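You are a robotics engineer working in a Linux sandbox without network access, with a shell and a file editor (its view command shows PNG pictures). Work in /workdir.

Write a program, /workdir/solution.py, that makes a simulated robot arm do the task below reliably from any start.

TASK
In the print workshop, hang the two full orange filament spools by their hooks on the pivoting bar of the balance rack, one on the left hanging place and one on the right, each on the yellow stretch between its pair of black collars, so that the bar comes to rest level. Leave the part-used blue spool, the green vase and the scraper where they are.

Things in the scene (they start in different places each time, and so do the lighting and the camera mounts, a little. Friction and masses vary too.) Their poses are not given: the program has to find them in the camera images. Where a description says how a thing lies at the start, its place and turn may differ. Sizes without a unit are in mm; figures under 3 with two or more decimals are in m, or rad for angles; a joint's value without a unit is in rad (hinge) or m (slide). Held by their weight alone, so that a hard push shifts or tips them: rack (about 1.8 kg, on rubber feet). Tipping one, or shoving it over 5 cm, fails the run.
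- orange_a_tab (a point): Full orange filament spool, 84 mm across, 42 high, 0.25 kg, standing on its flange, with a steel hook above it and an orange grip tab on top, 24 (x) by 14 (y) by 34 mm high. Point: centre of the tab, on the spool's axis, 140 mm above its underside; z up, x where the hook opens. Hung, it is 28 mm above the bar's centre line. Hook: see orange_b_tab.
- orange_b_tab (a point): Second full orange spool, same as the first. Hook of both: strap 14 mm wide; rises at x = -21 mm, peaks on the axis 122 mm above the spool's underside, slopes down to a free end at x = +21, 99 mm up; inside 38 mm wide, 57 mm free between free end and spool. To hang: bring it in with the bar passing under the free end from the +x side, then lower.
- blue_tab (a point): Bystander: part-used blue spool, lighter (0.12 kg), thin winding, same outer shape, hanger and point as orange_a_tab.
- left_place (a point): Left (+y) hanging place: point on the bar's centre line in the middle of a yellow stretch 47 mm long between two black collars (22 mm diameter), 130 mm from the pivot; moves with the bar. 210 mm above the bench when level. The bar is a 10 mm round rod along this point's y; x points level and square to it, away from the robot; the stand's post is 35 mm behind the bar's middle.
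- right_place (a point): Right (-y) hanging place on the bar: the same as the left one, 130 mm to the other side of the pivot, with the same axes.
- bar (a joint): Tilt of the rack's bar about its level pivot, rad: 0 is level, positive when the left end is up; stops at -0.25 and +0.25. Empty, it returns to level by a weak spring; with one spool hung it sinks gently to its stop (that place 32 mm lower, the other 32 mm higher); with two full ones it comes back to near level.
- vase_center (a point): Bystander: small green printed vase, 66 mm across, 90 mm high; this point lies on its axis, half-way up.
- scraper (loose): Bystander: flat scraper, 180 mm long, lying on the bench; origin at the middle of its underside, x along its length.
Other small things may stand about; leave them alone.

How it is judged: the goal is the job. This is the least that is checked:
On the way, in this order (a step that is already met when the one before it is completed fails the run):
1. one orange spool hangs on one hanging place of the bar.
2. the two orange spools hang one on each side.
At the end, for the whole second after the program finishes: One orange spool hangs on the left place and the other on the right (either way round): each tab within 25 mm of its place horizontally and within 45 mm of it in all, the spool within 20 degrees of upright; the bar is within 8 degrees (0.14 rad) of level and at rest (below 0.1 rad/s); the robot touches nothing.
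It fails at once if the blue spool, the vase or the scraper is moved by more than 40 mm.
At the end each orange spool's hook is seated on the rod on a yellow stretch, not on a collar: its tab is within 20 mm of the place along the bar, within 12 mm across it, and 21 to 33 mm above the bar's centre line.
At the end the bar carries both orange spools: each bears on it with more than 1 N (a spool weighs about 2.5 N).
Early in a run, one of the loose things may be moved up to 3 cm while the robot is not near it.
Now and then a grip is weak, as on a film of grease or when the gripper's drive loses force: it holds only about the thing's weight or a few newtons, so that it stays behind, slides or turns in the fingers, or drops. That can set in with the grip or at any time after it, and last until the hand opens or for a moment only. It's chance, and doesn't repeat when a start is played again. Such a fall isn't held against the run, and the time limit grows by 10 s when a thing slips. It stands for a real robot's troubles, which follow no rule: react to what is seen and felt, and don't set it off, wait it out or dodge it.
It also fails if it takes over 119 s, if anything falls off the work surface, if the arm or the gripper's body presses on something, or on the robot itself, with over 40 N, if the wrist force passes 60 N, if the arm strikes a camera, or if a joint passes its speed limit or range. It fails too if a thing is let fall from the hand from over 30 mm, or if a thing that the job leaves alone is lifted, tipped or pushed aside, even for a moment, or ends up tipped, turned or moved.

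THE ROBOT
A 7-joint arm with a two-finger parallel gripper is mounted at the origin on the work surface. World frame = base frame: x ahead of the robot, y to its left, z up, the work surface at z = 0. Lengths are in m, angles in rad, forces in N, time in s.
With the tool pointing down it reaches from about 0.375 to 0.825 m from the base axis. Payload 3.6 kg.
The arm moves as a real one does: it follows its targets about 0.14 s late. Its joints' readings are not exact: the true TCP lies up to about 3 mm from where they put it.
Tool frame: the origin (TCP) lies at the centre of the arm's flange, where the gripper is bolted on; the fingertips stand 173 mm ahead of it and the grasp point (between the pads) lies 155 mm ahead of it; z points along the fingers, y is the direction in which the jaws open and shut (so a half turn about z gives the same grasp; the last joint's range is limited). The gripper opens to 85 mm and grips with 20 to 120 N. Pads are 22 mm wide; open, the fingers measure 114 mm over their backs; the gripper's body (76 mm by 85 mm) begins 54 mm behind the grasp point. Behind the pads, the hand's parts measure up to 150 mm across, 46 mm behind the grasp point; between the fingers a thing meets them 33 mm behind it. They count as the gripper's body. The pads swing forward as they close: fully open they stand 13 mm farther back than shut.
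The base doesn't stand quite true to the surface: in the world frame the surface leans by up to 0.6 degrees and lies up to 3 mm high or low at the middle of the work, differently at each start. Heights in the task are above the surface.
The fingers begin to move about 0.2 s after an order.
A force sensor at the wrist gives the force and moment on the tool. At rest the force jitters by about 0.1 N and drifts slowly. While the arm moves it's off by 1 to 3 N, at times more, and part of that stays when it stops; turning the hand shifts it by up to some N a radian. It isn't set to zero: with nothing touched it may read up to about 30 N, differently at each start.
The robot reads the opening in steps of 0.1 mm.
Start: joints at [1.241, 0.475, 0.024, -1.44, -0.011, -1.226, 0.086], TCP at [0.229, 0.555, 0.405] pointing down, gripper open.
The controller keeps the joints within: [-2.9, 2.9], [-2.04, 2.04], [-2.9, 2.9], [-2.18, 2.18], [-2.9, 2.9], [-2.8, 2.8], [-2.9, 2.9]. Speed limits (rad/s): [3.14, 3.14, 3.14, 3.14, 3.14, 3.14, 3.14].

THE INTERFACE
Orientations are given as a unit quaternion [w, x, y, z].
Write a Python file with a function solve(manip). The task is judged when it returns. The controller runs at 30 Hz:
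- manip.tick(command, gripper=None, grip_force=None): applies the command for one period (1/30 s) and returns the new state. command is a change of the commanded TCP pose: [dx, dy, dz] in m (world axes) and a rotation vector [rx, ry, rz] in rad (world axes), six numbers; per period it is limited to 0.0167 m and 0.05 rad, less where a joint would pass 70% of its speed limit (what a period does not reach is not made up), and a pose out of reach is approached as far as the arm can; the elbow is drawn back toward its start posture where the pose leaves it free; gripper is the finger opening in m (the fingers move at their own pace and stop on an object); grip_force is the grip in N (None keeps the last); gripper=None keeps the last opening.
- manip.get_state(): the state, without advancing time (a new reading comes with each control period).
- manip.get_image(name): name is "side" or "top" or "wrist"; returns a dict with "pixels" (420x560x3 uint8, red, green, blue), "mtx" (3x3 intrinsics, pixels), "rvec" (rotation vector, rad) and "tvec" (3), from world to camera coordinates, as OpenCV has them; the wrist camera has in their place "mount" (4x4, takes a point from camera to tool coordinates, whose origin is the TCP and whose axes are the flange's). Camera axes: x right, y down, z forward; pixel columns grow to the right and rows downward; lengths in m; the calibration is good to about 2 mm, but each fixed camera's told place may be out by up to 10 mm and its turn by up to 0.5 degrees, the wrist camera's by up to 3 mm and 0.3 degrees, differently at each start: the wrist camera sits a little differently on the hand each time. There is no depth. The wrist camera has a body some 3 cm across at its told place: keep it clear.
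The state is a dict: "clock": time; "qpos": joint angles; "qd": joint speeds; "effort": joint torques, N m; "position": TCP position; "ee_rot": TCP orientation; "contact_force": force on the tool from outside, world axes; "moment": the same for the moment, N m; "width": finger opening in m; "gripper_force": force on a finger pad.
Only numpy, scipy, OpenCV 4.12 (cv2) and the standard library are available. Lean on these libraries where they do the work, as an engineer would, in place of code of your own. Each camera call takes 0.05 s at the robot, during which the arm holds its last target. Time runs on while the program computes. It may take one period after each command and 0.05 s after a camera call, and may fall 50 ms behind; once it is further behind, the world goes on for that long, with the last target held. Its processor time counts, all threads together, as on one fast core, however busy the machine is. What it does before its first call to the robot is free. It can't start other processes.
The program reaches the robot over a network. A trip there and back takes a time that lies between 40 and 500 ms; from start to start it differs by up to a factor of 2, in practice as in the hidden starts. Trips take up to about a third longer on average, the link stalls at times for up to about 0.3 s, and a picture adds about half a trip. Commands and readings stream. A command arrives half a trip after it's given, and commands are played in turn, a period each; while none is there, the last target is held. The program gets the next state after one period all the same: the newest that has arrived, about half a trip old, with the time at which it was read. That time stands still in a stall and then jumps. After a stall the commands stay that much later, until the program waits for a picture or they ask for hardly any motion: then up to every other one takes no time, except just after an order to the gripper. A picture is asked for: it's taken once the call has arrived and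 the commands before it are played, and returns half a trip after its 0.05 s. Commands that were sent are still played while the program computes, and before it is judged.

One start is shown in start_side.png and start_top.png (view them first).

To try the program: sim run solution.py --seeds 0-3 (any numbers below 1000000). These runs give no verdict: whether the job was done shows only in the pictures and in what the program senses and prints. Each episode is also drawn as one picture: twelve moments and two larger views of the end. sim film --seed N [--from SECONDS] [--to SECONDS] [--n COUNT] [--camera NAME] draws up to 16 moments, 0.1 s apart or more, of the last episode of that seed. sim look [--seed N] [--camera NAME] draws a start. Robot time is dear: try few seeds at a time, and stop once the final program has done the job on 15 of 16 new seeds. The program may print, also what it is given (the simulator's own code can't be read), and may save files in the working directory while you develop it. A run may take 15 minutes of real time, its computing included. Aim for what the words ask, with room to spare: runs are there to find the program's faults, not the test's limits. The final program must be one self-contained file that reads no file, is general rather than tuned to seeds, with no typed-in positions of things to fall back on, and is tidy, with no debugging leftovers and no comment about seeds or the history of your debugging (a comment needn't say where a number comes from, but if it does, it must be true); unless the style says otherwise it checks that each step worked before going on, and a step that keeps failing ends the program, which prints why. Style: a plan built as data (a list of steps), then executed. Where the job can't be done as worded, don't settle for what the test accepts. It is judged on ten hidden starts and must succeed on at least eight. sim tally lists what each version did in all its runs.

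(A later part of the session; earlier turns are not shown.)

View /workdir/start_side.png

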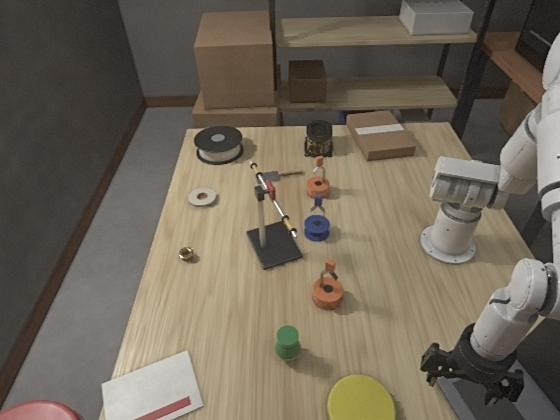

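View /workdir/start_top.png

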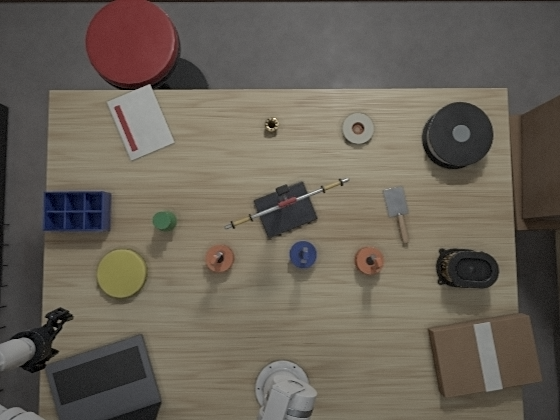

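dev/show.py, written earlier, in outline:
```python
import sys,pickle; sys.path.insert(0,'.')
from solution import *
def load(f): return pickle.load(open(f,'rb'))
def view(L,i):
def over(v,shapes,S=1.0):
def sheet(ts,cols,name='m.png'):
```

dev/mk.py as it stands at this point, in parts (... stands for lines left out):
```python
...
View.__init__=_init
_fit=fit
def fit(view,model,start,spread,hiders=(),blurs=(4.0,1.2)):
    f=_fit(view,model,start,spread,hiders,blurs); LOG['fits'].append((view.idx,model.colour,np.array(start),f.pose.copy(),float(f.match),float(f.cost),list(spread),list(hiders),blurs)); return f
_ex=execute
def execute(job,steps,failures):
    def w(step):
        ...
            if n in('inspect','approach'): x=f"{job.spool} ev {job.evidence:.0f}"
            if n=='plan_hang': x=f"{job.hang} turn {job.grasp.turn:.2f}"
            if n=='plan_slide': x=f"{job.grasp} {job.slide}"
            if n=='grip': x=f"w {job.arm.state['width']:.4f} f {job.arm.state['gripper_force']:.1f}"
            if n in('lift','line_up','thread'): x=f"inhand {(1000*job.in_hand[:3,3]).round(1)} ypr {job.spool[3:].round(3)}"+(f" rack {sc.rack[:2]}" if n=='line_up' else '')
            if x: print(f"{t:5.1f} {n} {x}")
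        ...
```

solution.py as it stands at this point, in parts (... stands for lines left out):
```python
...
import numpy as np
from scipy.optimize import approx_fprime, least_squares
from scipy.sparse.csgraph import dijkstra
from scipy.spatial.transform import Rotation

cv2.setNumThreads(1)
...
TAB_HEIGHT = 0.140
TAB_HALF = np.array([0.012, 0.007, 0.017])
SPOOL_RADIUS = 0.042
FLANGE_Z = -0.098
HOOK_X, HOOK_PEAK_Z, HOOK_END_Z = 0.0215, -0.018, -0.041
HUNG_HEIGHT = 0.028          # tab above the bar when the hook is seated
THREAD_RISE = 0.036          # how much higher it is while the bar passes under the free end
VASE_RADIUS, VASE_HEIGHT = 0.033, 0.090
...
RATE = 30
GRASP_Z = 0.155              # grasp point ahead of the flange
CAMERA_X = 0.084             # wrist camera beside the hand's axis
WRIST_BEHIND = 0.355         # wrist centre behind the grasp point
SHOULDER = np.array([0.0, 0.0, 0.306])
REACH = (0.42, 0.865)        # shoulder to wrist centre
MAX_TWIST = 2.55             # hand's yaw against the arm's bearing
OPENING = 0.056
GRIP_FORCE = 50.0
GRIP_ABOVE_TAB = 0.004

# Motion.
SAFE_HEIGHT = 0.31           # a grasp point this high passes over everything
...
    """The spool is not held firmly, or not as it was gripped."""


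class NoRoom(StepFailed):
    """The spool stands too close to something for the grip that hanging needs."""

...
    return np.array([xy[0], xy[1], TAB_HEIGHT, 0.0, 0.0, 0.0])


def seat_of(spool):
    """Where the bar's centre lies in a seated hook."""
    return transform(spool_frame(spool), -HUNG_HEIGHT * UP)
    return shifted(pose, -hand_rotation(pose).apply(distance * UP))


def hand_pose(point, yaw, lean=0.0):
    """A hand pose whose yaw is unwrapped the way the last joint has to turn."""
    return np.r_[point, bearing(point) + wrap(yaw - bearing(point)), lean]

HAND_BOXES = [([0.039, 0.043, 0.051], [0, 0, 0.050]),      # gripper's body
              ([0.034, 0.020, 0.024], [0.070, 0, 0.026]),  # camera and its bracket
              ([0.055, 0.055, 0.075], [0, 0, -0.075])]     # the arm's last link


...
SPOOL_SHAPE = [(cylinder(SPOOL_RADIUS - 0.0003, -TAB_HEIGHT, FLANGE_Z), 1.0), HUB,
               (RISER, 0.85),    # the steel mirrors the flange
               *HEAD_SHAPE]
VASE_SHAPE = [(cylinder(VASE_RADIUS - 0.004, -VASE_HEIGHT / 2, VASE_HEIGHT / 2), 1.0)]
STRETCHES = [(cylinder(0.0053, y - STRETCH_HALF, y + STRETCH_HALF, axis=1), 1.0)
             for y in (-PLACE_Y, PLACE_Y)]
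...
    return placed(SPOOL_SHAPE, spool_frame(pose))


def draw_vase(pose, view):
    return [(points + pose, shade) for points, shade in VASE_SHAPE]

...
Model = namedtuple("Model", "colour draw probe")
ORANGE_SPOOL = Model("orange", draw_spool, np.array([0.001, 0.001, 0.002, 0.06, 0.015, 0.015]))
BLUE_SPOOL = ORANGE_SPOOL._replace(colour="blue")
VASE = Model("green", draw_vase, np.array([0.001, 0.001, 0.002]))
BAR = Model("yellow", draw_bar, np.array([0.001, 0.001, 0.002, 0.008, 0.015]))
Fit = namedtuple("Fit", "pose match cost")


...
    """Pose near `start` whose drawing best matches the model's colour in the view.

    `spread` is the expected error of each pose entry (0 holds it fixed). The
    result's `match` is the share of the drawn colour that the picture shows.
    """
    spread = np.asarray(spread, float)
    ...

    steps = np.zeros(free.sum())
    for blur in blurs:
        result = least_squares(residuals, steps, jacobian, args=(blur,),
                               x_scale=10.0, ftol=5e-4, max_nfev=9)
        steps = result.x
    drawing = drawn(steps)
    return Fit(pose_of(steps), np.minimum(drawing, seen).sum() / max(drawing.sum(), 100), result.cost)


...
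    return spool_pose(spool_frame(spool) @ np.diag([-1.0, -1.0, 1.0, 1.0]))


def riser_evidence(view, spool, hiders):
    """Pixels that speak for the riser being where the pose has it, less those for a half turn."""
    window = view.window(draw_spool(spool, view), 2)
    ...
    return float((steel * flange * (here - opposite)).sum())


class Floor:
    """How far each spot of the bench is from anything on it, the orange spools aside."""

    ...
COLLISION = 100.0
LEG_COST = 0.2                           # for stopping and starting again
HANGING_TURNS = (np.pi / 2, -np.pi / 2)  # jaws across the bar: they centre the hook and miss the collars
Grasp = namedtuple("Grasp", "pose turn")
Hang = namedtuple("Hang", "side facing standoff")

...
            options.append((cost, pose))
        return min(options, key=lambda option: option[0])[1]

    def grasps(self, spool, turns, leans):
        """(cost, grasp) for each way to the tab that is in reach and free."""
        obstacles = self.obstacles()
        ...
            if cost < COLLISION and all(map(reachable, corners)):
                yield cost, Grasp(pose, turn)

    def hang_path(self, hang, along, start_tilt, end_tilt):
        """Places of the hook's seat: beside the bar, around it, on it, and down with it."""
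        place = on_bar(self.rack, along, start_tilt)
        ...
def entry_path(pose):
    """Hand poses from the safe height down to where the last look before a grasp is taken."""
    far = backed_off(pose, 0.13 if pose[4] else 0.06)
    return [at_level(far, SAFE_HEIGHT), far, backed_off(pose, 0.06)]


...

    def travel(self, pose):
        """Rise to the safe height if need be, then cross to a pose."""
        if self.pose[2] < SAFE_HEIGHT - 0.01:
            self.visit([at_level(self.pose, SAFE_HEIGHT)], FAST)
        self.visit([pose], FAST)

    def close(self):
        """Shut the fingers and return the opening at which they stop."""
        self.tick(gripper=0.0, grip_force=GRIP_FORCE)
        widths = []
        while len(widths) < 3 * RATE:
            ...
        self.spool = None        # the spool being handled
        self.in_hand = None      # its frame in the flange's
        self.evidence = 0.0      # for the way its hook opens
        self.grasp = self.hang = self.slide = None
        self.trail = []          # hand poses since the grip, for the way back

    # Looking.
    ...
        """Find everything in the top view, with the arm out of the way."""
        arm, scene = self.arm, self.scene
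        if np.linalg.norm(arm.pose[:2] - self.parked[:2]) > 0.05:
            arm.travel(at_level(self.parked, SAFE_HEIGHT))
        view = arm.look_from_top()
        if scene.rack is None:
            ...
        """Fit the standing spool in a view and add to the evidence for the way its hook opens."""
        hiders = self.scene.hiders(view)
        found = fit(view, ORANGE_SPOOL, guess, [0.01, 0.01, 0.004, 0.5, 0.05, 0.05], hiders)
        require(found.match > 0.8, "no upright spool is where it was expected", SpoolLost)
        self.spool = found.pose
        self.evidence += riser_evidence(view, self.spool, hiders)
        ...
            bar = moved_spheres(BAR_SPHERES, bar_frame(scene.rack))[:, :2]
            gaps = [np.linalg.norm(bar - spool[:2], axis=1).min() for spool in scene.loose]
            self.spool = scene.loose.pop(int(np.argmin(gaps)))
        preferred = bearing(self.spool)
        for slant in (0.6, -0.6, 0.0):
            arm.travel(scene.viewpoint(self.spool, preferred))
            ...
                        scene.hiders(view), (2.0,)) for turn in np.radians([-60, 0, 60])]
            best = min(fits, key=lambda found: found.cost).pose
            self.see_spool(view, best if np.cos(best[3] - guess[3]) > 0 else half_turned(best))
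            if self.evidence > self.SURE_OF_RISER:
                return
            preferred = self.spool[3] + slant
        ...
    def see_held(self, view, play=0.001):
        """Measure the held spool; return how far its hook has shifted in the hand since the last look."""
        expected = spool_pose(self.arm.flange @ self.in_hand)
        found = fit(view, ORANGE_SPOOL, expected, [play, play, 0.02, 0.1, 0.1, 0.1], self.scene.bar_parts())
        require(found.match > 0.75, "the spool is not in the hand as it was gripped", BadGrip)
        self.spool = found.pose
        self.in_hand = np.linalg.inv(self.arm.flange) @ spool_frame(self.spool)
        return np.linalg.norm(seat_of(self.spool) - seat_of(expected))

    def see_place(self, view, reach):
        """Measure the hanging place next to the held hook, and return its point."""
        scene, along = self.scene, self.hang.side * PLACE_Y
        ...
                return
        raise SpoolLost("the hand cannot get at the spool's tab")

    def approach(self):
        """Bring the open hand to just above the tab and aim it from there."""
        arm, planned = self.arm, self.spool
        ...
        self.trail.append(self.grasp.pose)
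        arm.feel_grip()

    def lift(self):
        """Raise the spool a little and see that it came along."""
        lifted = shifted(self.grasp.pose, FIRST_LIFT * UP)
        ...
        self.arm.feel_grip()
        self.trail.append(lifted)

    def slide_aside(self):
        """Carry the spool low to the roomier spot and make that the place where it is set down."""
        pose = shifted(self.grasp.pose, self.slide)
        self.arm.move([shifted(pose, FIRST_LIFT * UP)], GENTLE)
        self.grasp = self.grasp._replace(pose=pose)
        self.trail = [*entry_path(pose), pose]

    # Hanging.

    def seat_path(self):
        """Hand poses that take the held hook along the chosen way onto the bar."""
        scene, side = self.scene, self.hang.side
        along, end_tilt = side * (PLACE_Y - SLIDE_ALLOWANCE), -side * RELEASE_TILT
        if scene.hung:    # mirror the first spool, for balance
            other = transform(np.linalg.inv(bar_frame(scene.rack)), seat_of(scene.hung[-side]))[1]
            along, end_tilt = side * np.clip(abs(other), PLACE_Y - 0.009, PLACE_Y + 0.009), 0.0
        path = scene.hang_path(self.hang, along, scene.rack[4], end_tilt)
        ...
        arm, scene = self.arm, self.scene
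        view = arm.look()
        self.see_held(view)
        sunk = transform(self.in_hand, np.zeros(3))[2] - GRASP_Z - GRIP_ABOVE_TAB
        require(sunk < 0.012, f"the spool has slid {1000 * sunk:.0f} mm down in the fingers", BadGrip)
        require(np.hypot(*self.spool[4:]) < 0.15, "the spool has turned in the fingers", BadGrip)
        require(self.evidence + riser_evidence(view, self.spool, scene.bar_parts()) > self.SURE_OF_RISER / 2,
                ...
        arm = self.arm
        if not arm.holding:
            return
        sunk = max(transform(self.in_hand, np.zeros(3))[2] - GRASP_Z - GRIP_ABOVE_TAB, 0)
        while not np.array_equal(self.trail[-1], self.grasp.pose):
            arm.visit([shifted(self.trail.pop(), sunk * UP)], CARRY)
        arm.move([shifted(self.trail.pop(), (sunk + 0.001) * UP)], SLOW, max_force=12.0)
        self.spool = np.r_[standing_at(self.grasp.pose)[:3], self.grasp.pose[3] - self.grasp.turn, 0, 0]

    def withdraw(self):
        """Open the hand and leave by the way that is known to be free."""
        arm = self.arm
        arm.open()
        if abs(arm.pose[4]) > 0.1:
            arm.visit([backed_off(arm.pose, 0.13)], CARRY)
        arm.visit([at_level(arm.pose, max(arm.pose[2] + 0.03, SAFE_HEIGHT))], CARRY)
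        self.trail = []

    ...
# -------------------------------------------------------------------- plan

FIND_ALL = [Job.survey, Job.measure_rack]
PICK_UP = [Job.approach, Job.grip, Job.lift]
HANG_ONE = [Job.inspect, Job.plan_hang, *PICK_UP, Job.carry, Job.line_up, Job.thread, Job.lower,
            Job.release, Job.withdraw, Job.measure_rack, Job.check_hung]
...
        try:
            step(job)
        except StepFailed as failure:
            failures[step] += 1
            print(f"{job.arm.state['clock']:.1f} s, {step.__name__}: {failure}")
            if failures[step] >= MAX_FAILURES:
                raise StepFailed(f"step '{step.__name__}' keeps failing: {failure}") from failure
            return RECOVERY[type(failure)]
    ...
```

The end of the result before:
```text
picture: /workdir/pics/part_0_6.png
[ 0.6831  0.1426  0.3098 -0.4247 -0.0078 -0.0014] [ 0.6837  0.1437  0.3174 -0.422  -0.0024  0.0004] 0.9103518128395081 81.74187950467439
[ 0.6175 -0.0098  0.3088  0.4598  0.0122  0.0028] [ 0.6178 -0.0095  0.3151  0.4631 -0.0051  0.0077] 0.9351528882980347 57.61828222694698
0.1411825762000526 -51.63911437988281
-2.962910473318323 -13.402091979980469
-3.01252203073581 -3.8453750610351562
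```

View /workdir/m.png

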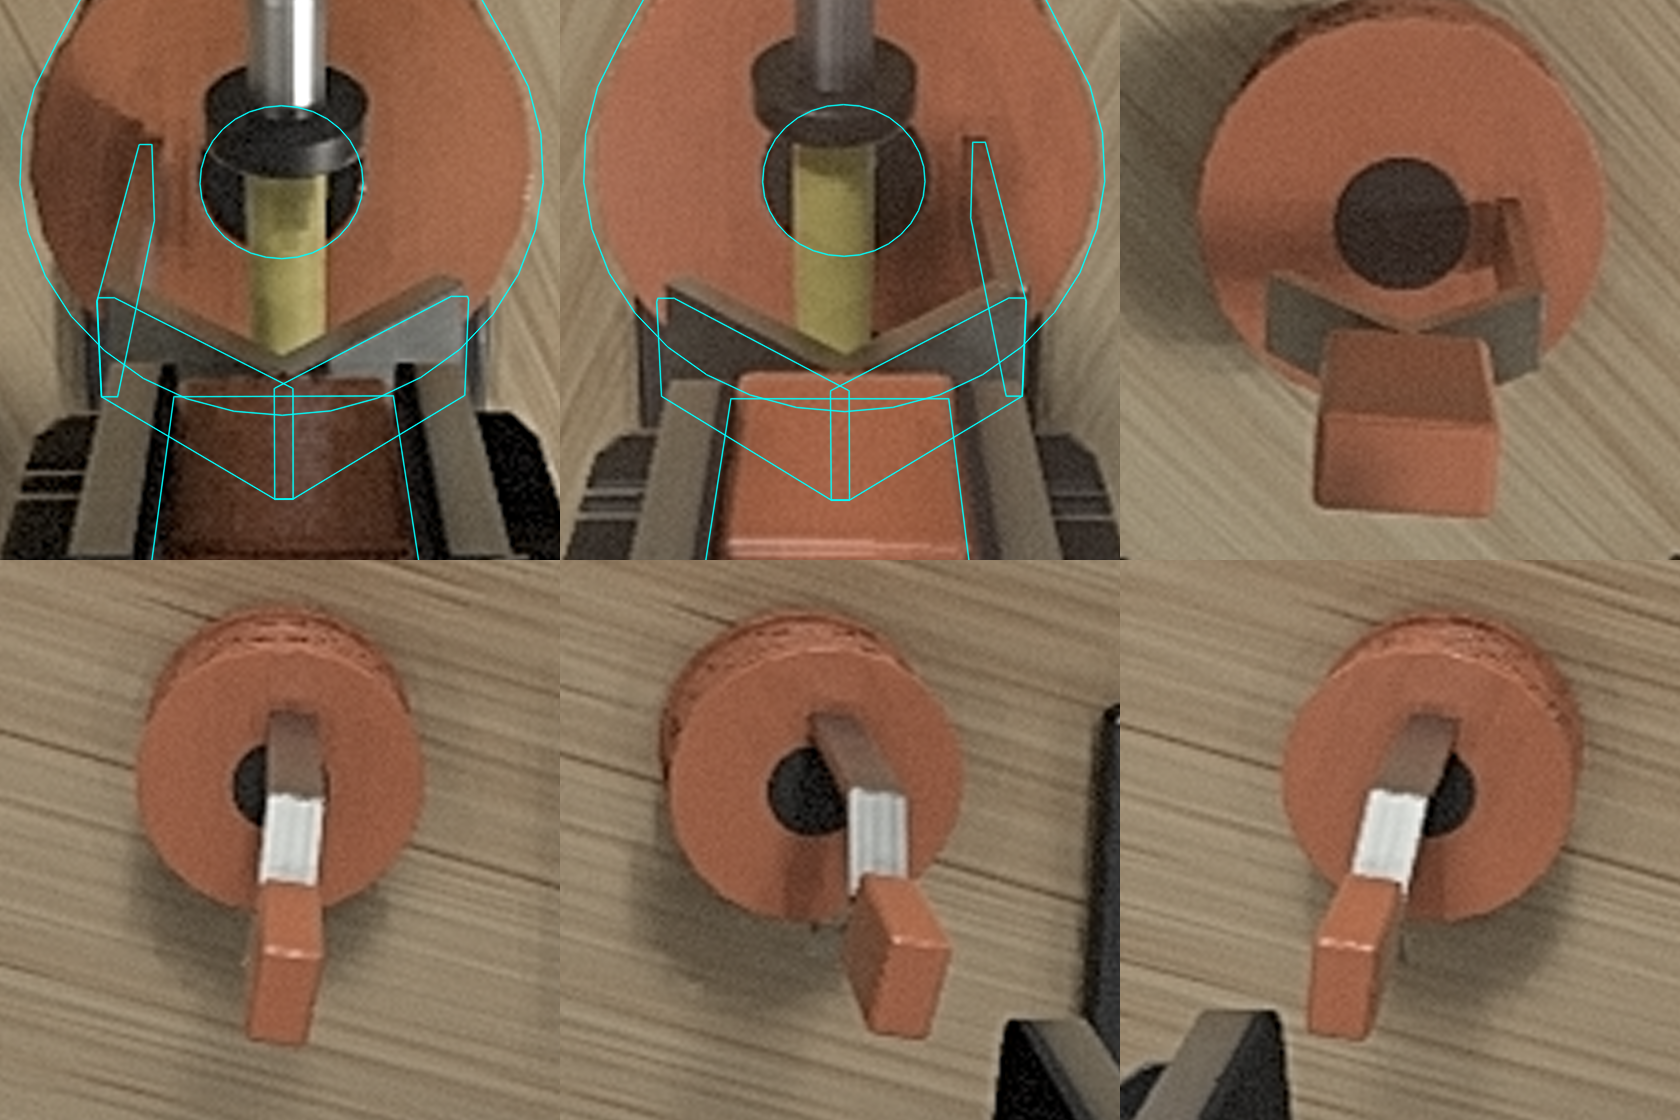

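View /workdir/pics/part_0_6.png

```bash
cd /workdir; cat > dev/ris.py <<'E'
import sys,glob; sys.path.insert(0,'dev')
from show import *
def cases():
  for fn in sorted(glob.glob('dev/d/r2*.pkl')):
    L=load(fn)
    for i,(n,*_) in enumerate(L['views']):
        if n not in('inspect','approach'): continue
        f=[f for f in L['fits'] if f[0]==i and f[1]=='orange'][-1]
        if f[4]<.93 or len(f[6])<6 or f[6][4]==0: continue
        nxt=[g for g in L['fits'] if g[0]>i and L['views'][g[0]][0]=='lift']
        if nxt and np.linalg.norm(nxt[0][3][:2]-f[3][:2])<.02: y=nxt[0][3][3]
        elif '5005556' in fn and i<5: y=-3.0
        else: continue
        p=f[3] if np.cos(f[3][3]-y)>0 else half_turned(f[3]); yield fn[-15:-4],i,n,view(L,i),p,f[7]
def ev(view,spool,hiders):
    window = view.window(draw_spool(spool, view), 2); T=spool_frame(spool)
    head=[(p,0.) for p,_ in HEAD_SHAPE]; k=np.ones((3,3),np.uint8); un=view.unhidden(window,hiders)
    flange=cv2.erode(view.render(placed([(cylinder(.04,FLANGE_Z,FLANGE_Z),1.),(cylinder(.0145,FLANGE_Z,FLANGE_Z),0.)]+head,T),window)*un,k)
    hub=cv2.erode(view.render(placed([(HUB[0],1.)]+head,T),window)*un,k)
    col=crop(view.log_colour,window); med=np.median(col[flange>.9],0)
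    here,opp=(view.render(placed([(RISER,1.)],spool_frame(p)),window) for p in (spool,half_turned(spool)))
    d=here-opp
    A=((2*ramp(np.abs(col-med).max(2),.06,.22)-1)*flange*d).sum()
    dark=np.percentile(col[hub>.9],25,axis=0) if (hub>.9).sum()>5 else med
    H=((2*ramp(np.abs(col-dark).max(2),.15,.35)-1)*hub*d).sum()
    sm=cv2.GaussianBlur(col,(0,0),.8); gx,gy=(cv2.Sobel(sm,-1,*a,scale=1/8) for a in((1,0),(0,1)))
    fl=cv2.erode(flange,k); E=[]
    for m in(here,opp):
        m=cv2.GaussianBlur(m,(0,0),.7); mx,my=(cv2.Sobel(m,-1,*a,scale=1/8) for a in((1,0),(0,1))); mag=np.hypot(mx,my)+1e-6
        g=np.abs(gx*(mx/mag)[...,None]+gy*(my/mag)[...,None]).max(2)
        E.append(((2*ramp(g,.012,.04)-1)*mag*fl).sum())
    return A,H,E[0]-E[1]
if __name__=='__main__':
  for fn,i,n,v,p,h in cases():
    az=wrap(bearing(v.eye-p[:3])-p[3]); print(fn,i,n,f"az {az:5.2f} old {riser_evidence(v,p,h):5.0f}  new",*[f"{x:5.0f}" for x in ev(v,p,h)])
E
python3 dev/ris.py
```

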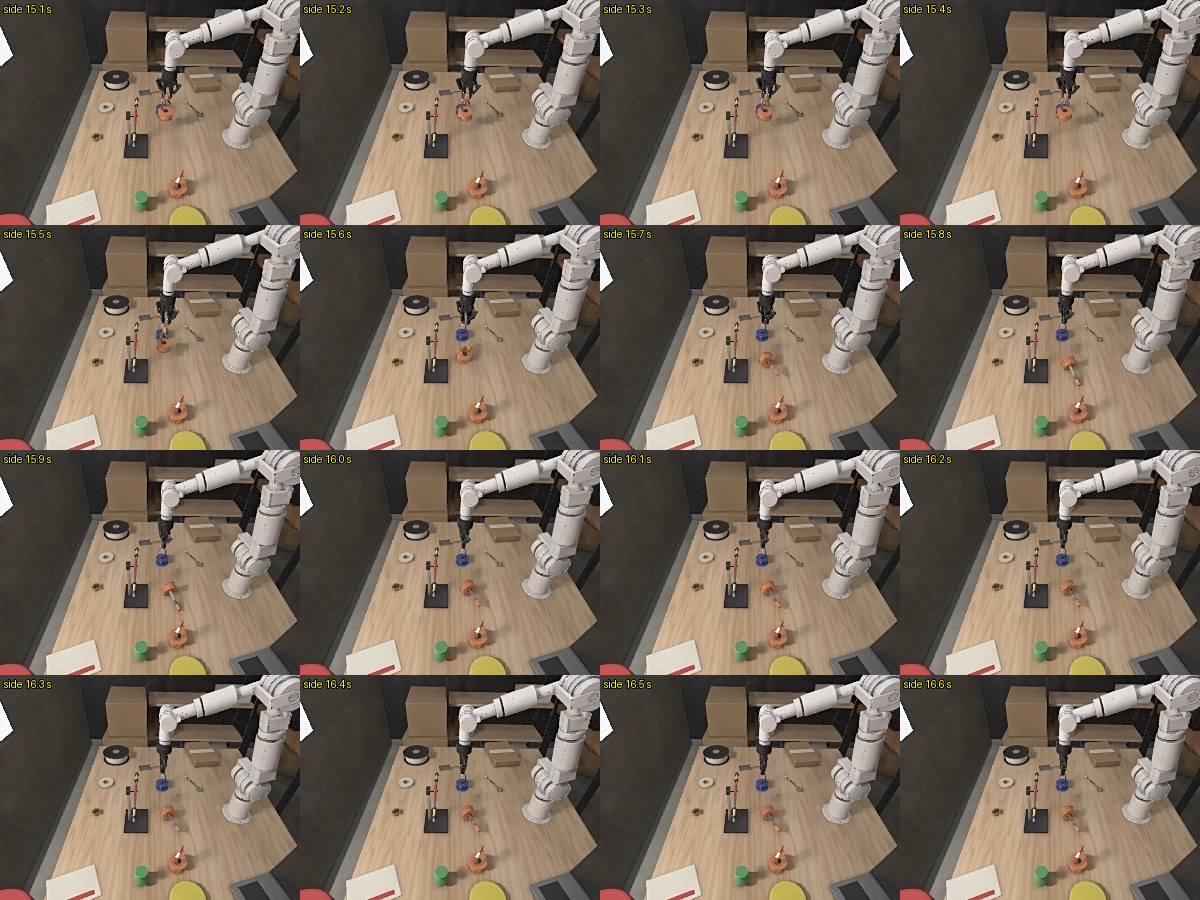

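```text
23438_95485 2 inspect az -0.42 old   208  new   185    58    43
23438_95485 3 approach az -1.64 old   245  new   247     0    62
23438_95485 8 inspect az -1.51 old   116  new   129     0    57
23438_95485 9 inspect az -2.46 old   352  new   327    14    59
23438_95485 10 approach az -1.53 old   223  new   224     0    70
54460_21032 2 inspect az  2.53 old   286  new   261    21    41
54460_21032 3 approach az  1.49 old   221  new   244     0    74
54460_21032 8 inspect az -0.02 old    82  new    64    94    21
54460_21032 9 inspect az  0.13 old   119  new   105   107    19
54460_21032 10 approach az -1.41 old   227  new   242     0    63
63642_13969 2 inspect az -0.43 old   227  new   200    20    44
63642_13969 3 approach az -1.67 old   206  new   219     0    68
63642_13969 8 inspect az  0.10 old    84  new    80    68    25
63642_13969 9 inspect az  0.61 old   286  new   276    12    62
63642_13969 10 approach az  1.62 old   230  new   234     0    64
4849_143265 2 inspect az  0.61 old   283  new   268    19    58
4849_143265 3 approach az  1.61 old   240  new   238     0    71
4849_143265 6 inspect az  0.58 old   273  new   259    22    55
4849_143265 7 approach az  1.64 old   246  new   245     0    72
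4849_143265 10 inspect az  0.58 old   279  new   266    24    57
4849_143265 11 approach az  1.64 old   242  new   240     0    74
4849_143265 16 inspect az -2.99 old   104  new    90   108    19
4849_143265 17 inspect az -2.55 old   284  new   267    23    44
4849_143265 18 approach az -1.49 old   210  new   222     0    59
27687_56179 2 inspect az  2.81 old   155  new   117    75    36
27687_56179 3 approach az  1.54 old   236  new   230     0    81
27687_56179 8 inspect az -0.07 old    83  new    71    75    21
27687_56179 9 inspect az  0.31 old   185  new   174    71    38
27687_56179 10 approach az -1.50 old   238  new   237     0    65
27687_56179 11 inspect az -0.09 old    84  new    73    77    24
27687_56179 12 inspect az  0.33 old   190  new   180    57    37
27687_56179 13 approach az -1.51 old   242  new   241     0    65
27687_56179 15 inspect az -0.10 old    86  new    76    90    24
27687_56179 16 inspect az  0.30 old   180  new   169    65    37
27687_56179 17 approach az -1.49 old   240  new   238     0    68
05556_49800 2 inspect az -2.96 old    52  new    43   112    10
05556_49800 3 inspect az -2.55 old   -13  new   -20    33    30
05556_49800 4 inspect az  2.88 old    -4  new    -1   102    28
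52926_52873 2 inspect az -0.32 old   190  new   169    61    39
52926_52873 3 approach az -1.64 old   217  new   242     0    63
52926_52873 8 inspect az -2.71 old    84  new    46    62    39
52926_52873 9 inspect az -2.70 old    60  new    26    59    32
52926_52873 10 approach az -1.49 old    59  new    74     0    64
53749_51505 2 inspect az  1.73 old   116  new   130     0    59
53749_51505 3 inspect az  0.74 old   352  new   343     3    69
53749_51505 4 approach az  1.59 old   183  new   218     0    79
53749_51505 9 inspect az -2.94 old   115  new    94    99    30
53749_51505 10 inspect az -2.47 old   261  new   278    19    58
53749_51505 11 approach az  1.68 old   177  new   208     0    69
23027_45705 2 inspect az -2.90 old   152  new   132   111    31
23027_45705 3 approach az -1.50 old   228  new   238     0    63
37379_39957 2 inspect az  2.03 old   256  new   251     0    64
37379_39957 3 approach az  1.67 old   241  new   240     0    70
37379_39957 7 inspect az  2.18 old   284  new   245     0    59
37379_39957 8 approach az  1.64 old   239  new   239     0    55
```

```bash
cd /workdir; python3 - <<'E'
import sys,glob; sys.path.insert(0,'dev')
from show import *
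A=[];b=[]
for s in [s for fn in ('r215053749_51505','r215052926_52873') for _,s,_ in load(f'dev/d/{fn}.pkl')['states'][::6]]:
    r=Rotation.identity(); cols=[UP]
    for i,(a,k,q) in enumerate(zip('zyzyzyz',(1,1,1,-1,1,-1,1),s['qpos'])):
        r=r*Rotation.from_euler(a,k*q); M=r.as_matrix()
        cols+={0:[M[:,1]],2:[M[:,2],M[:,0],M[:,1]],3:[M[:,0]],4:[M[:,2],M[:,1]],5:[M[:,0],M[:,2]]}.get(i,[])
    A.append(np.array(cols).T);b.append(s['position'])
print(np.linalg.lstsq(np.vstack(A),np.hstack(b),rcond=None)[:2])
E
```

```text
(array([ 0.2478,  0.0709,  0.4887, -0.    , -0.0607,  0.    ,  0.396 , -0.0558,  0.    ,  0.1431]), array([0.]))
```

```bash
cd /workdir; python3 - <<'E'
exec(open('dev/ed.py').read())
rep("WRIST_BEHIND = 0.355 ","WRIST_BEHIND = 0.298 ")
rep("[0.0, 0.0, 0.306]","[0.0, 0.0, 0.248]")
rep("REACH = (0.42, 0.865)","REACH = (0.43, 0.865)")
rep("FLANGE_Z = -0.098\n","FLANGE_Z = -0.098\nBODY_Z = -0.119\n")
rep("GRIP_FORCE = 50.0\n","GRIP_FORCE = 50.0\nRIGHTING_FORCE = 100.0       # holds a spool sideways by its tab\n")
rep('''class NoRoom(''','''class Toppled(StepFailed):
    """The spool lies on its side."""


class NoRoom(''')
rep('''def seat_of(spool):''','''def lying_at(body, direction, elevation=0.0):
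    """A spool with its body at a point and its axis along a bearing, raised by `elevation`."""
    axis = np.cos(elevation) * heading(direction) + np.sin(elevation) * UP
    return np.r_[body - BODY_Z * axis, direction, 0.0, np.pi / 2 - elevation]


def body_of(spool):
    return transform(spool_frame(spool), BODY_Z * UP)


def seat_of(spool):''')
rep('''def hand_pose(point,''','''def at_safe_height(pose):
    """The hand high enough to pass over everything; a leaning hand has parts below its fingers."""
    return at_level(pose, SAFE_HEIGHT + 0.06 * abs(pose[4]))


def hand_pose(point,''')
rep("""              ([0.055, 0.055, 0.075], [0, 0, -0.075])]     # the arm's last link""",
"""              ([0.045, 0.045, 0.040], [0, 0, -0.040]),     # the arm's last link
              ([0.100, 0.100, 0.060], [0, 0, -0.140])]     # its wrist""")
rep('''def draw_vase(''','''def draw_lying_spool(pose, view):
    return placed(LYING_SHAPE, spool_frame(pose))


def draw_vase(''')
rep("VASE_SHAPE = ","LYING_SHAPE = [SPOOL_SHAPE[0], (cylinder(0.010, -TAB_HALF[2], TAB_HALF[2]), 1.0)]    # however it has rolled\nVASE_SHAPE = ")
rep("VASE = Model(",'LYING_SPOOL = Model("orange", draw_lying_spool, np.array([0.001, 0.001, 0.002, 0.012, 0.06, 0.012]))\nVASE = Model(')
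between("def riser_evidence(","class Floor:",'''def gradient(picture):
    smooth = cv2.GaussianBlur(picture, (0, 0), 0.8)
    return np.stack([cv2.Sobel(smooth, -1, *order, scale=1 / 8) for order in ((1, 0), (0, 1))], axis=-1)


def riser_evidence(view, spool, hiders):
    """Pixels that speak for the riser being where the pose has it, less those for a half turn.

    The steel may mirror the flange closely, so three signs count: its colour
    against the flange, its covering the dark hub, and its sharp edges.
    """
    window = view.window(draw_spool(spool, view), 2)
    colours, unhidden = crop(view.log_colour, window), view.unhidden(window, hiders)

    def visible(*shape):
        parts = placed([*shape, *((points, 0.0) for points, _ in HEAD_SHAPE)], spool_frame(spool))
        return cv2.erode(view.render(parts, window) * unhidden, np.ones((3, 3), np.uint8))

    def unlike(region, percentile, alike, different):
        if (region > 0.9).sum() < 10:
            return 0.0
        plain = np.percentile(colours[region > 0.9], percentile, axis=0)
        return region * (2 * ramp(np.abs(colours - plain).max(2), alike, different) - 1)

    flange = visible((cylinder(0.040, FLANGE_Z, FLANGE_Z), 1.0), (cylinder(0.0145, FLANGE_Z, FLANGE_Z), 0.0))
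    steel = 0.5 * unlike(flange, 50, 0.06, 0.22) + unlike(visible((HUB[0], 1.0)), 25, 0.15, 0.35)
    inner_flange, slopes = cv2.erode(flange, np.ones((3, 3), np.uint8)), gradient(colours)
    scores = []
    for pose in (spool, half_turned(spool)):
        riser = view.render(placed([(RISER, 1.0)], spool_frame(pose)), window)
        normals = gradient(riser)
        outline = np.linalg.norm(normals, axis=-1)
        step = np.abs(np.einsum("yxcd,yxd->yxc", slopes, normals)).max(2) / (outline + 1e-6)
        scores.append((steel * riser + 3 * (2 * ramp(step, 0.012, 0.04) - 1) * outline * inner_flange).sum())
    return float(scores[0] - scores[1])


def fit_standing(view, guess, hiders):
    """The best upright spool near a guess, whatever its turn."""
    guess = search(view, ORANGE_SPOOL, guess, 0.045)
    fits = [fit(view, ORANGE_SPOOL, guess + [0, 0, 0, turn, 0, 0], [0.02, 0.02, 0, 3, 0, 0], hiders, (2.0,))
            for turn in np.radians([-60, 0, 60])]
    best = max(fits, key=lambda found: found.score)
    return best if np.cos(best.pose[3] - guess[3]) > 0 else best._replace(pose=half_turned(best.pose))


def fit_lying(view, near, hiders):
    """The best spool on its side with its body near a point, whichever way it points."""
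    body = at_level(near[:3], SPOOL_RADIUS)
    starts = [search(view, LYING_SPOOL, lying_at(body, direction), 0.04)
              for direction in np.radians(np.arange(0, 360, 10))]
    start = max(starts, key=lambda pose: fit(view, LYING_SPOOL, pose, np.zeros(6), hiders, ()).score)
    return fit(view, LYING_SPOOL, start, LYING_SPREAD, hiders)


''')
rep('Fit = namedtuple("Fit", "pose match cost")','LYING_SPREAD = [0.02, 0.02, 0, 0.3, 0, 0]\nFit = namedtuple("Fit", "pose match score")')
rep("""result's `match` is the share of the drawn colour that the picture shows.""","""result's `match` is the share of the drawn colour that the picture shows; its
    `score`, for comparing guesses, counts those pixels less the ones not shown.""")
rep("""        result = least_squares(residuals, steps, jacobian, args=(blur,),
                               x_scale=10.0, ftol=5e-4, max_nfev=9)
        steps = result.x
    drawing = drawn(steps)
    return Fit(pose_of(steps), np.minimum(drawing, seen).sum() / max(drawing.sum(), 100), result.cost)""",
"""        steps = least_squares(residuals, steps, jacobian, args=(blur,), x_scale=10.0, ftol=5e-4, max_nfev=9).x
    drawing = drawn(steps)
    shown = np.minimum(drawing, seen).sum()
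    return Fit(pose_of(steps), shown / max(drawing.sum(), 100), 2 * shown - drawing.sum())""")
rep('Grasp = namedtuple("Grasp", "pose turn")','Grasp = namedtuple("Grasp", "pose turn widths force")    # turn: the hand\'s yaw against the spool\'s')
between("    def grasps(self","    def hang_path(",'''    def entry_cost(self, pose):
        """Cost of bringing the open hand down to a grasp, or up from it."""
        corners = [*entry_path(pose), pose]
        if not all(map(reachable, corners)):
            return COLLISION
        return crowding(hand_clearance(sampled(corners), pose, OPENING, self.obstacles()))

    def grasps(self, spool, turns, leans):
        """(cost, grasp) for each way to a standing spool's tab that is in reach and free."""
        for turn, lean in product(turns, leans):
            pose = hand_pose(spool[:3] + GRIP_ABOVE_TAB * UP, spool[3] + turn, lean)
            cost = self.entry_cost(pose) + 0.3 * abs(lean)
            if cost < COLLISION:
                tab = 2 * TAB_HALF[0 if abs(np.sin(turn)) > 0.5 else 1]
                yield cost, Grasp(pose, turn, (tab - 0.004, tab + 0.004), GRIP_FORCE)

    def righting_cost(self, grasp, spools):
        """(cost, hand poses) for taking a spool, held on its side, through a list of its poses."""
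        hands = []
        for spool in spools:
            lean = grasp.pose[4] - np.sign(grasp.pose[4]) * (np.pi / 2 - spool[5])
            hands.append(np.r_[spool[:3], grasp.pose[3] + spool[3] - spools[0][3], lean])
            if not reachable(hands[-1]):
                return COLLISION, None
        obstacles, gaps = self.obstacles(), []
        for spool, hand in zip(spools, hands):
            own = moved_spheres(SPOOL_SPHERES, spool_frame(spool))
            gaps.append(min(hand_clearance(hand[None, :3], hand, 2 * TAB_HALF[0], obstacles)[0],
                            (cdist(own[:, :3], obstacles[:, :3]) - own[:, 3:] - obstacles[:, 3]).min()))
        return crowding(np.array(gaps), least=min(0.005, gaps[0] - 0.001)) + self.entry_cost(hands[-1]), hands

    def choose_righting(self, spool):
        """(grasp, hand poses, where it then stands) to stand a lying spool up, or None.

        The hand takes the tab leaning in from beyond it, lifts the spool to a
        free spot and swings over by a quarter turn about the spool's body.
        """
        body = body_of(spool)
        grasps = []
        for lean, sign in product((0.8, 0.55, 0.3), (1, -1)):
            pose = hand_pose(spool[:3], spool[3] + np.pi * (sign > 0), sign * lean)
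            if (cost := self.entry_cost(pose)) < COLLISION:
                grasps.append((cost + 0.8 - lean, Grasp(pose, None, (0.011, 0.030), RIGHTING_FORCE)))
        shifts = np.vstack([np.zeros(3), *(circle(radius, 8) for radius in (0.06, 0.12, 0.18))])
        spots = [at_level(body + shift, TAB_HEIGHT + BODY_Z) for shift in shifts if self.floor.room(body + shift) > 0.008]
        options = [(cost + 3 * np.linalg.norm(spot - body) + 0.2 * abs(swing), grasp, spot, swing)
                   for (cost, grasp), spot, swing in product(grasps, spots, np.radians([0, 45, -45, 90, -90]))]
        lifted, best_cost, best = body + FIRST_LIFT * UP, COLLISION, None
        for cost, grasp, spot, swing in sorted(options, key=lambda option: option[0]):
            if cost > best_cost:
                break
            spools = [spool, *(lying_at(point, spool[3]) for point in sampled([lifted, at_level(spot, lifted[2])], 0.03)),
                      *(lying_at(at_level(spot, lifted[2] - 0.02 * share), spool[3] + swing * share, np.pi / 2 * share)
                        for share in np.linspace(0.125, 1, 8)),
                      lying_at(spot + 0.001 * UP, spool[3] + swing, np.pi / 2)]
            path_cost, hands = self.righting_cost(grasp, spools)
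            if cost + path_cost < best_cost:
                best_cost, best = cost + path_cost, (grasp, hands, standing_at(spot))
        return best

''')
rep("from scipy.spatial.transform","from scipy.spatial.distance import cdist\nfrom scipy.spatial.transform")
rep("return [at_level(far, SAFE_HEIGHT), far,","return [at_safe_height(far), far,")
rep("""        if self.pose[2] < SAFE_HEIGHT - 0.01:
            self.visit([at_level(self.pose, SAFE_HEIGHT)], FAST)
""","""        if self.pose[2] < at_safe_height(self.pose)[2] - 0.01:
            self.visit([at_safe_height(self.pose)], FAST)
""")
rep("arm.travel(at_level(self.parked, SAFE_HEIGHT))","arm.travel(at_safe_height(self.parked))")
rep("max(arm.pose[2] + 0.03, SAFE_HEIGHT))","max(arm.pose[2] + 0.03, at_safe_height(arm.pose)[2]))")
rep("def close(self):","def close(self, force):"); rep("gripper=0.0, grip_force=GRIP_FORCE","gripper=0.0, grip_force=force")
rep("0.1, 0.1, 0.1], self.scene.bar_parts())","0.1, 0.1, 0.1], self.scene.hiders(view))")
between("        preferred = bearing(self.spool)","            if self.evidence > self.SURE",'''        elif self.spool[5] > 1:    # last seen on its side
            self.spool = standing_at(body_of(self.spool))
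        preferred = bearing(self.spool)
        for slant in (0.9, -0.9, 0.3):
            arm.travel(scene.viewpoint(self.spool, preferred))
            view = arm.look()
            scene.track(view)
            standing = fit_standing(view, self.spool, scene.hiders(view))
            if standing.match < 0.92:
                lying = fit_lying(view, self.spool, scene.hiders(view))
                if lying.match > 0.85 and lying.score > standing.score:
                    self.spool = lying.pose
                    raise Toppled("the spool lies on its side")
            self.see_spool(view, standing.pose)
''')
rep('require(found.match > 0.8, "no upright','require(found.match > 0.85, "no upright')
rep("        self.grasp = self.hang = self.slide = None\n","        self.resting = None      # its pose once it is set down\n        self.grasp = self.hang = self.slide = self.righting = None\n")
between("    def approach(self):","    def lift(self):",'''    def plan_righting(self):
        """Look at the lying spool from over its tab, and choose how to stand it up."""
        self.arm.travel(self.scene.viewpoint(self.spool, self.spool[3] + np.pi / 2))
        view = self.arm.look()
        found = fit(view, LYING_SPOOL, self.spool, LYING_SPREAD, self.scene.hiders(view))
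        require(found.match > 0.85, "the lying spool is not where it was seen", SpoolLost)
        self.spool = found.pose
        self.righting = self.scene.choose_righting(self.spool)
        require(self.righting is not None, "no free way to stand the spool up", SpoolLost)
        self.grasp = self.righting[0]

    def approach(self):
        """Bring the open hand to just short of the tab."""
        self.trail = entry_path(self.grasp.pose)
        self.arm.tick(gripper=OPENING)
        self.arm.travel(self.trail[0])
        self.arm.visit(self.trail[1:], CARRY)

    def aim(self):
        """Correct the grasp from a close look."""
        planned = self.spool
        self.see_spool(self.arm.look(), planned)
        offset, turn = self.spool[:3] - planned[:3], wrap(self.spool[3] - planned[3])
        require(np.linalg.norm(offset) < 0.015 and abs(turn) < 0.4, "the close look disagrees with the first")
        self.grasp = self.grasp._replace(pose=self.grasp.pose + np.r_[offset, turn, 0])

    def grip(self):
        arm, (narrowest, widest) = self.arm, self.grasp.widths
        arm.move([self.grasp.pose], GENTLE, max_force=10.0)
        arm.wait(0.1)
        width = arm.close(self.grasp.force)
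        require(narrowest < width < widest, f"the fingers stopped at {1000 * width:.0f} mm, not on the tab")
        arm.holding = True
        self.in_hand = np.linalg.inv(arm.flange) @ spool_frame(self.spool)
        self.resting, self.trail = self.spool, [self.grasp.pose]
        arm.feel_grip()

''')
between("    def slide_aside(self):","    # Hanging.",'''    def slide_aside(self):
        """Carry the spool low to the roomier spot, to be set down there."""
        pose = shifted(self.grasp.pose, self.slide)
        self.resting, self.trail = shifted(self.resting, self.slide), [pose]
        self.arm.move([shifted(pose, FIRST_LIFT * UP)], GENTLE)

    def stand_up(self):
        """Swing the lying spool upright over the chosen spot, to be set down there."""
        _, (_, lifted, *swing, down), upright = self.righting
        self.arm.move([lifted], GENTLE, max_force=30.0)
        self.arm.feel_grip()
        self.arm.move(swing, GENTLE, max_force=25.0)
        self.resting, self.trail = upright, [down]

''')
between("        sunk = max(transform","    def withdraw(",'''        lowest, *way = self.trail
        sunk = max(self.sunk(), 0) if way else 0.0
        arm.visit([shifted(pose, sunk * UP) for pose in reversed(way)], CARRY)
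        self.spool = self.resting
        arm.move([shifted(lowest, (sunk + 0.001) * UP)], SLOW, max_force=20.0)

''')
rep("""        sunk = transform(self.in_hand, np.zeros(3))[2] - GRASP_Z - GRIP_ABOVE_TAB
        require(sunk < 0.012, f"the spool has slid {1000 * sunk:.0f} mm""","""        require(self.sunk() < 0.012, f"the spool has slid {1000 * self.sunk():.0f} mm""")
rep('''    def see_place(''','''    def sunk(self):
        """How far the spool has slid down in the fingers."""
        return self.in_hand[2, 3] - GRASP_Z - GRIP_ABOVE_TAB

    def see_place(''')
rep("""        self.trail = entry_path(self.grasp.pose)
        self.arm.tick(gripper=OPENING)
        self.arm.travel(self.trail[0])
        self.arm.visit(self.trail[1:], CARRY)""","""        above, *down = entry_path(self.grasp.pose)
        self.arm.tick(gripper=OPENING)
        self.arm.travel(above)
        self.arm.visit(down, CARRY)""")
rep("at_safe_height(arm.pose)[2]))], CARRY)\n        self.trail = []\n","at_safe_height(arm.pose)[2]))], CARRY)\n")
rep("PICK_UP = [Job.approach, Job.grip","PICK_UP = [Job.approach, Job.aim, Job.grip")
rep("""    NoRoom: [""","""    Toppled: [Job.doubt_spool, Job.plan_righting, Job.approach, Job.grip, Job.stand_up, Job.set_down, Job.withdraw],
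    NoRoom: [""")
rep("""            failures[step] += 1
""","""            failures[step, type(failure)] += 1
""")
rep("if failures[step] >=","if failures[step, type(failure)] >=")
save()
m=open('dev/mk.py').read().replace("float(f.cost)","float(f.score)").replace("('inspect','approach')","('inspect','aim','plan_righting')").replace("            if n=='grip'","            if n=='plan_righting': x+=f\" {job.righting[1][0]} -> {job.righting[1][-1]}\"\n            if n=='grip'")
m=m.replace("f=_fit(view,model,start,spread,hiders,blurs); LOG","f=_fit(view,model,start,spread,hiders,blurs)\n    if blurs: LOG").replace("list(hiders),blurs)); return f","list(hiders),blurs))\n    return f")
open('dev/mk.py','w').write(m)
E
sed -i 's/n not in(.inspect.,.approach.)/n not in("inspect","approach","aim")/' dev/ris.py
python3 dev/ris.py | awk '{print $7}' | sort -n | head -8 | xargs
cat > dev/t5.py <<'E'
import sys,glob,time; sys.path.insert(0,'dev')
from show import *
ts=[]
for fn,i,isv in (('r215137379_39957',12,10),('r215137379_39957',13,10),('r215123027_45705',7,5)):
    L=load(f'dev/d/{fn}.pkl'); v=view(L,i); f=[f for f in L['fits'] if f[0]==i and f[1]=='orange'][-1]
    top=view(L,isv); sc=Scene(); sc.rack=[g for g in L['fits'] if g[1]=='yellow'][0][3]; d=find_discs(top,'orange',.042,.042,2); sc.floor=Floor(top,d)
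    d.sort(key=lambda p:np.linalg.norm(p[:2]-f[3][:2])); sc.loose=[standing_at(d[1])]
    sc.bystanders=[[BLUE_SPOOL, standing_at(x)] for x in find_discs(top,"blue",.042,.042,2)]+[[VASE, at_level(x,.045)] for x in find_discs(top,"green",.03,.06,2)]
    t=time.process_time(); st=fit_standing(v,standing_at(d[0]),sc.hiders(v)); ly=fit_lying(v,standing_at(d[0]),sc.hiders(v)); print(st,ly,time.process_time()-t,sep='\n')
    ts.append(over(v,draw_lying_spool(ly.pose,v)))
    t=time.process_time(); r=sc.choose_righting(ly.pose); print(r and (r[1][0],r[1][-1],r[2][:2]),time.process_time()-t)
    if i==13: continue
    rng=np.random.default_rng(0); ok=[];T=[]
    for k in range(40):
        while 1:
            b=transform(stand_frame(sc.rack),[rng.uniform(-.25,.0),rng.uniform(-.25,.25),0]); b[2]=.042; sp=lying_at(b,rng.uniform(-3.14,3.14))
            own=moved_spheres(SPOOL_SPHERES,spool_frame(sp)); ob=sc.obstacles(); l=transform(np.linalg.inv(stand_frame(sc.rack)),b)
            if (cdist(own[:,:3],ob[:,:3])-own[:,3:]-ob[:,3]).min()>0 and (l[0]<-.11 or abs(l[1])>.12): break
        t=time.process_time(); r=sc.choose_righting(sp); T.append(time.process_time()-t); ok.append(r is not None)
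        if r is None: print('  none',l[:2].round(2),'r',np.hypot(*b[:2]).round(2),'dir',wrap(sp[3]-sc.rack[3]).round(1))
    print(np.mean(ok),np.mean(T),max(T))
sheet(ts,3)
E
python3 dev/t5.py
```

View /workdir/m.png

```text
112 163 167 174 182 183 185 188
Fit(pose=array([0.515 , 0.2005, 0.14  , 0.4077, 0.    , 0.    ]), match=np.float32(0.68531185), score=np.float32(1633.0869))
Fit(pose=array([0.6122, 0.2806, 0.042 , 0.7014, 0.    , 1.5708]), match=np.float32(0.91813236), score=np.float32(3751.4893))
0.1672432829999999
None 0.001064230999999971
  none [-0.02  0.16] r 0.66 dir 3.1
  none [-0.04 -0.23] r 0.63 dir 1.4
  none [-0.18 -0.04] r 0.47 dir -3.0
  none [-0.03 -0.14] r 0.62 dir 0.7
  none [-0.17 -0.17] r 0.49 dir -0.4
  none [-0.05 -0.13] r 0.6 dir -2.9
  none [-0.15 -0.15] r 0.5 dir -2.6
  none [-0.22  0.06] r 0.43 dir 2.6
  none [-0.14  0.06] r 0.51 dir 3.0
  none [-0.13  0.01] r 0.52 dir 1.7
  none [-0.02 -0.19] r 0.64 dir 1.4
  none [-0.05  0.21] r 0.65 dir -1.5
  none [-0.12 -0.03] r 0.53 dir 2.6
  none [-0.24  0.11] r 0.43 dir -3.1
  none [-0.16 -0.03] r 0.48 dir 2.9
  none [-0.03 -0.14] r 0.62 dir -2.4
  none [-0.18  0.04] r 0.47 dir 0.3
  none [-0.1   0.17] r 0.59 dir -2.3
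  none [-0.25 -0.07] r 0.4 dir -2.7
  none [-0.24 -0.06] r 0.41 dir -0.5
  none [-0.17 -0.12] r 0.47 dir 2.2
  none [-0.03  0.16] r 0.65 dir 1.0
  none [-0.03 -0.13] r 0.61 dir -2.3
  none [-0.11 -0.15] r 0.55 dir 0.1
  none [-0.12 -0.21] r 0.55 dir 3.0
  none [-0.2   0.09] r 0.46 dir -2.0
  none [-0.23 -0.  ] r 0.41 dir 1.5
  none [-0.21 -0.06] r 0.44 dir -2.8
  none [-0.07 -0.21] r 0.59 dir -0.7
  none [-0.06  0.21] r 0.64 dir -2.4
  none [-0.23 -0.21] r 0.44 dir 2.2
  none [-0.13  0.  ] r 0.51 dir 1.8
  none [-0.23  0.04] r 0.43 dir -2.0
  none [-0.    0.14] r 0.67 dir -0.2
  none [-0.07  0.14] r 0.6 dir 1.8
  none [-0.16 -0.04] r 0.48 dir 0.2
0.1 0.06402703482500002 0.809370135
Fit(pose=array([0.519 , 0.1968, 0.14  , 1.2193, 0.    , 0.    ]), match=np.float32(0.6642133), score=np.float32(1633.0542))
Fit(pose=array([0.6135, 0.2796, 0.042 , 0.6925, 0.    , 1.5708]), match=np.float32(0.9200565), score=np.float32(4440.824))
0.17361186000000028
None 0.0010388709999995527
Fit(pose=array([0.4027, 0.051 , 0.14  , 1.5069, 0.    , 0.    ]), match=np.float32(0.5171387), score=np.float32(155.03223))
Fit(pose=array([0.3686, 0.1577, 0.042 , 1.9523, 0.    , 1.5708]), match=np.float32(0.8703229), score=np.float32(2571.8574))
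0.17667049300000048
(array([ 0.3686,  0.1577,  0.042 , -1.1893,  0.55  ]), array([ 0.4129,  0.0473,  0.141 , -1.1893, -1.0208]), array([0.4129, 0.0473])) 0.14182792300000013
  none [-0.25  0.16] r 0.41 dir 2.6
  none [-0.02  0.16] r 0.62 dir 3.1
  none [-0.04 -0.23] r 0.58 dir 1.4
  none [-0.18 -0.04] r 0.42 dir -3.0
  none [-0.22  0.09] r 0.4 dir 0.9
  none [-0.16  0.04] r 0.44 dir -1.1
  none [-0.03 -0.14] r 0.57 dir 0.8
  none [-0.17 -0.17] r 0.44 dir -0.3
  none [-0.05 -0.13] r 0.55 dir -2.8
  none [-0.15 -0.15] r 0.45 dir -2.6
  none [-0.22  0.06] r 0.39 dir 2.7
  none [-0.14  0.23] r 0.54 dir -0.0
  none [-0.14  0.06] r 0.47 dir 3.1
  none [-0.15  0.12] r 0.48 dir 1.3
  none [-0.02 -0.19] r 0.59 dir 1.4
  none [-0.02  0.23] r 0.65 dir -3.1
  none [-0.03  0.24] r 0.64 dir 2.9
  none [-0.05  0.21] r 0.61 dir -1.5
  none [-0.12 -0.03] r 0.48 dir 2.7
  none [-0.24  0.12] r 0.4 dir 0.7
  none [-0.24  0.11] r 0.39 dir -3.1
  none [-0.23  0.17] r 0.43 dir -2.7
  none [-0.16 -0.03] r 0.43 dir 2.9
  none [-0.11 -0.12] r 0.49 dir -1.6
  none [-0.03 -0.14] r 0.57 dir -2.4
  none [-0.18  0.04] r 0.43 dir 0.3
  none [-0.15  0.16] r 0.5 dir 0.8
  none [-0.1   0.17] r 0.55 dir -2.2
  none [-0.25 -0.07] r 0.35 dir -2.7
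  none [-0.01 -0.19] r 0.59 dir 2.3
  none [-0.24 -0.06] r 0.36 dir -0.5
  none [-0.17 -0.12] r 0.42 dir 2.3
  none [-0.03  0.16] r 0.61 dir 1.0
  none [-0.03 -0.13] r 0.56 dir -2.3
  none [-0.11 -0.15] r 0.5 dir 0.1
  none [-0.12 -0.21] r 0.5 dir 3.0
  none [-0.2   0.09] r 0.42 dir -1.9
  none [-0.23 -0.  ] r 0.37 dir 1.5
  none [-0.21 -0.06] r 0.39 dir -2.8
0.025 0.02041354675000002 0.20395255499999987
```

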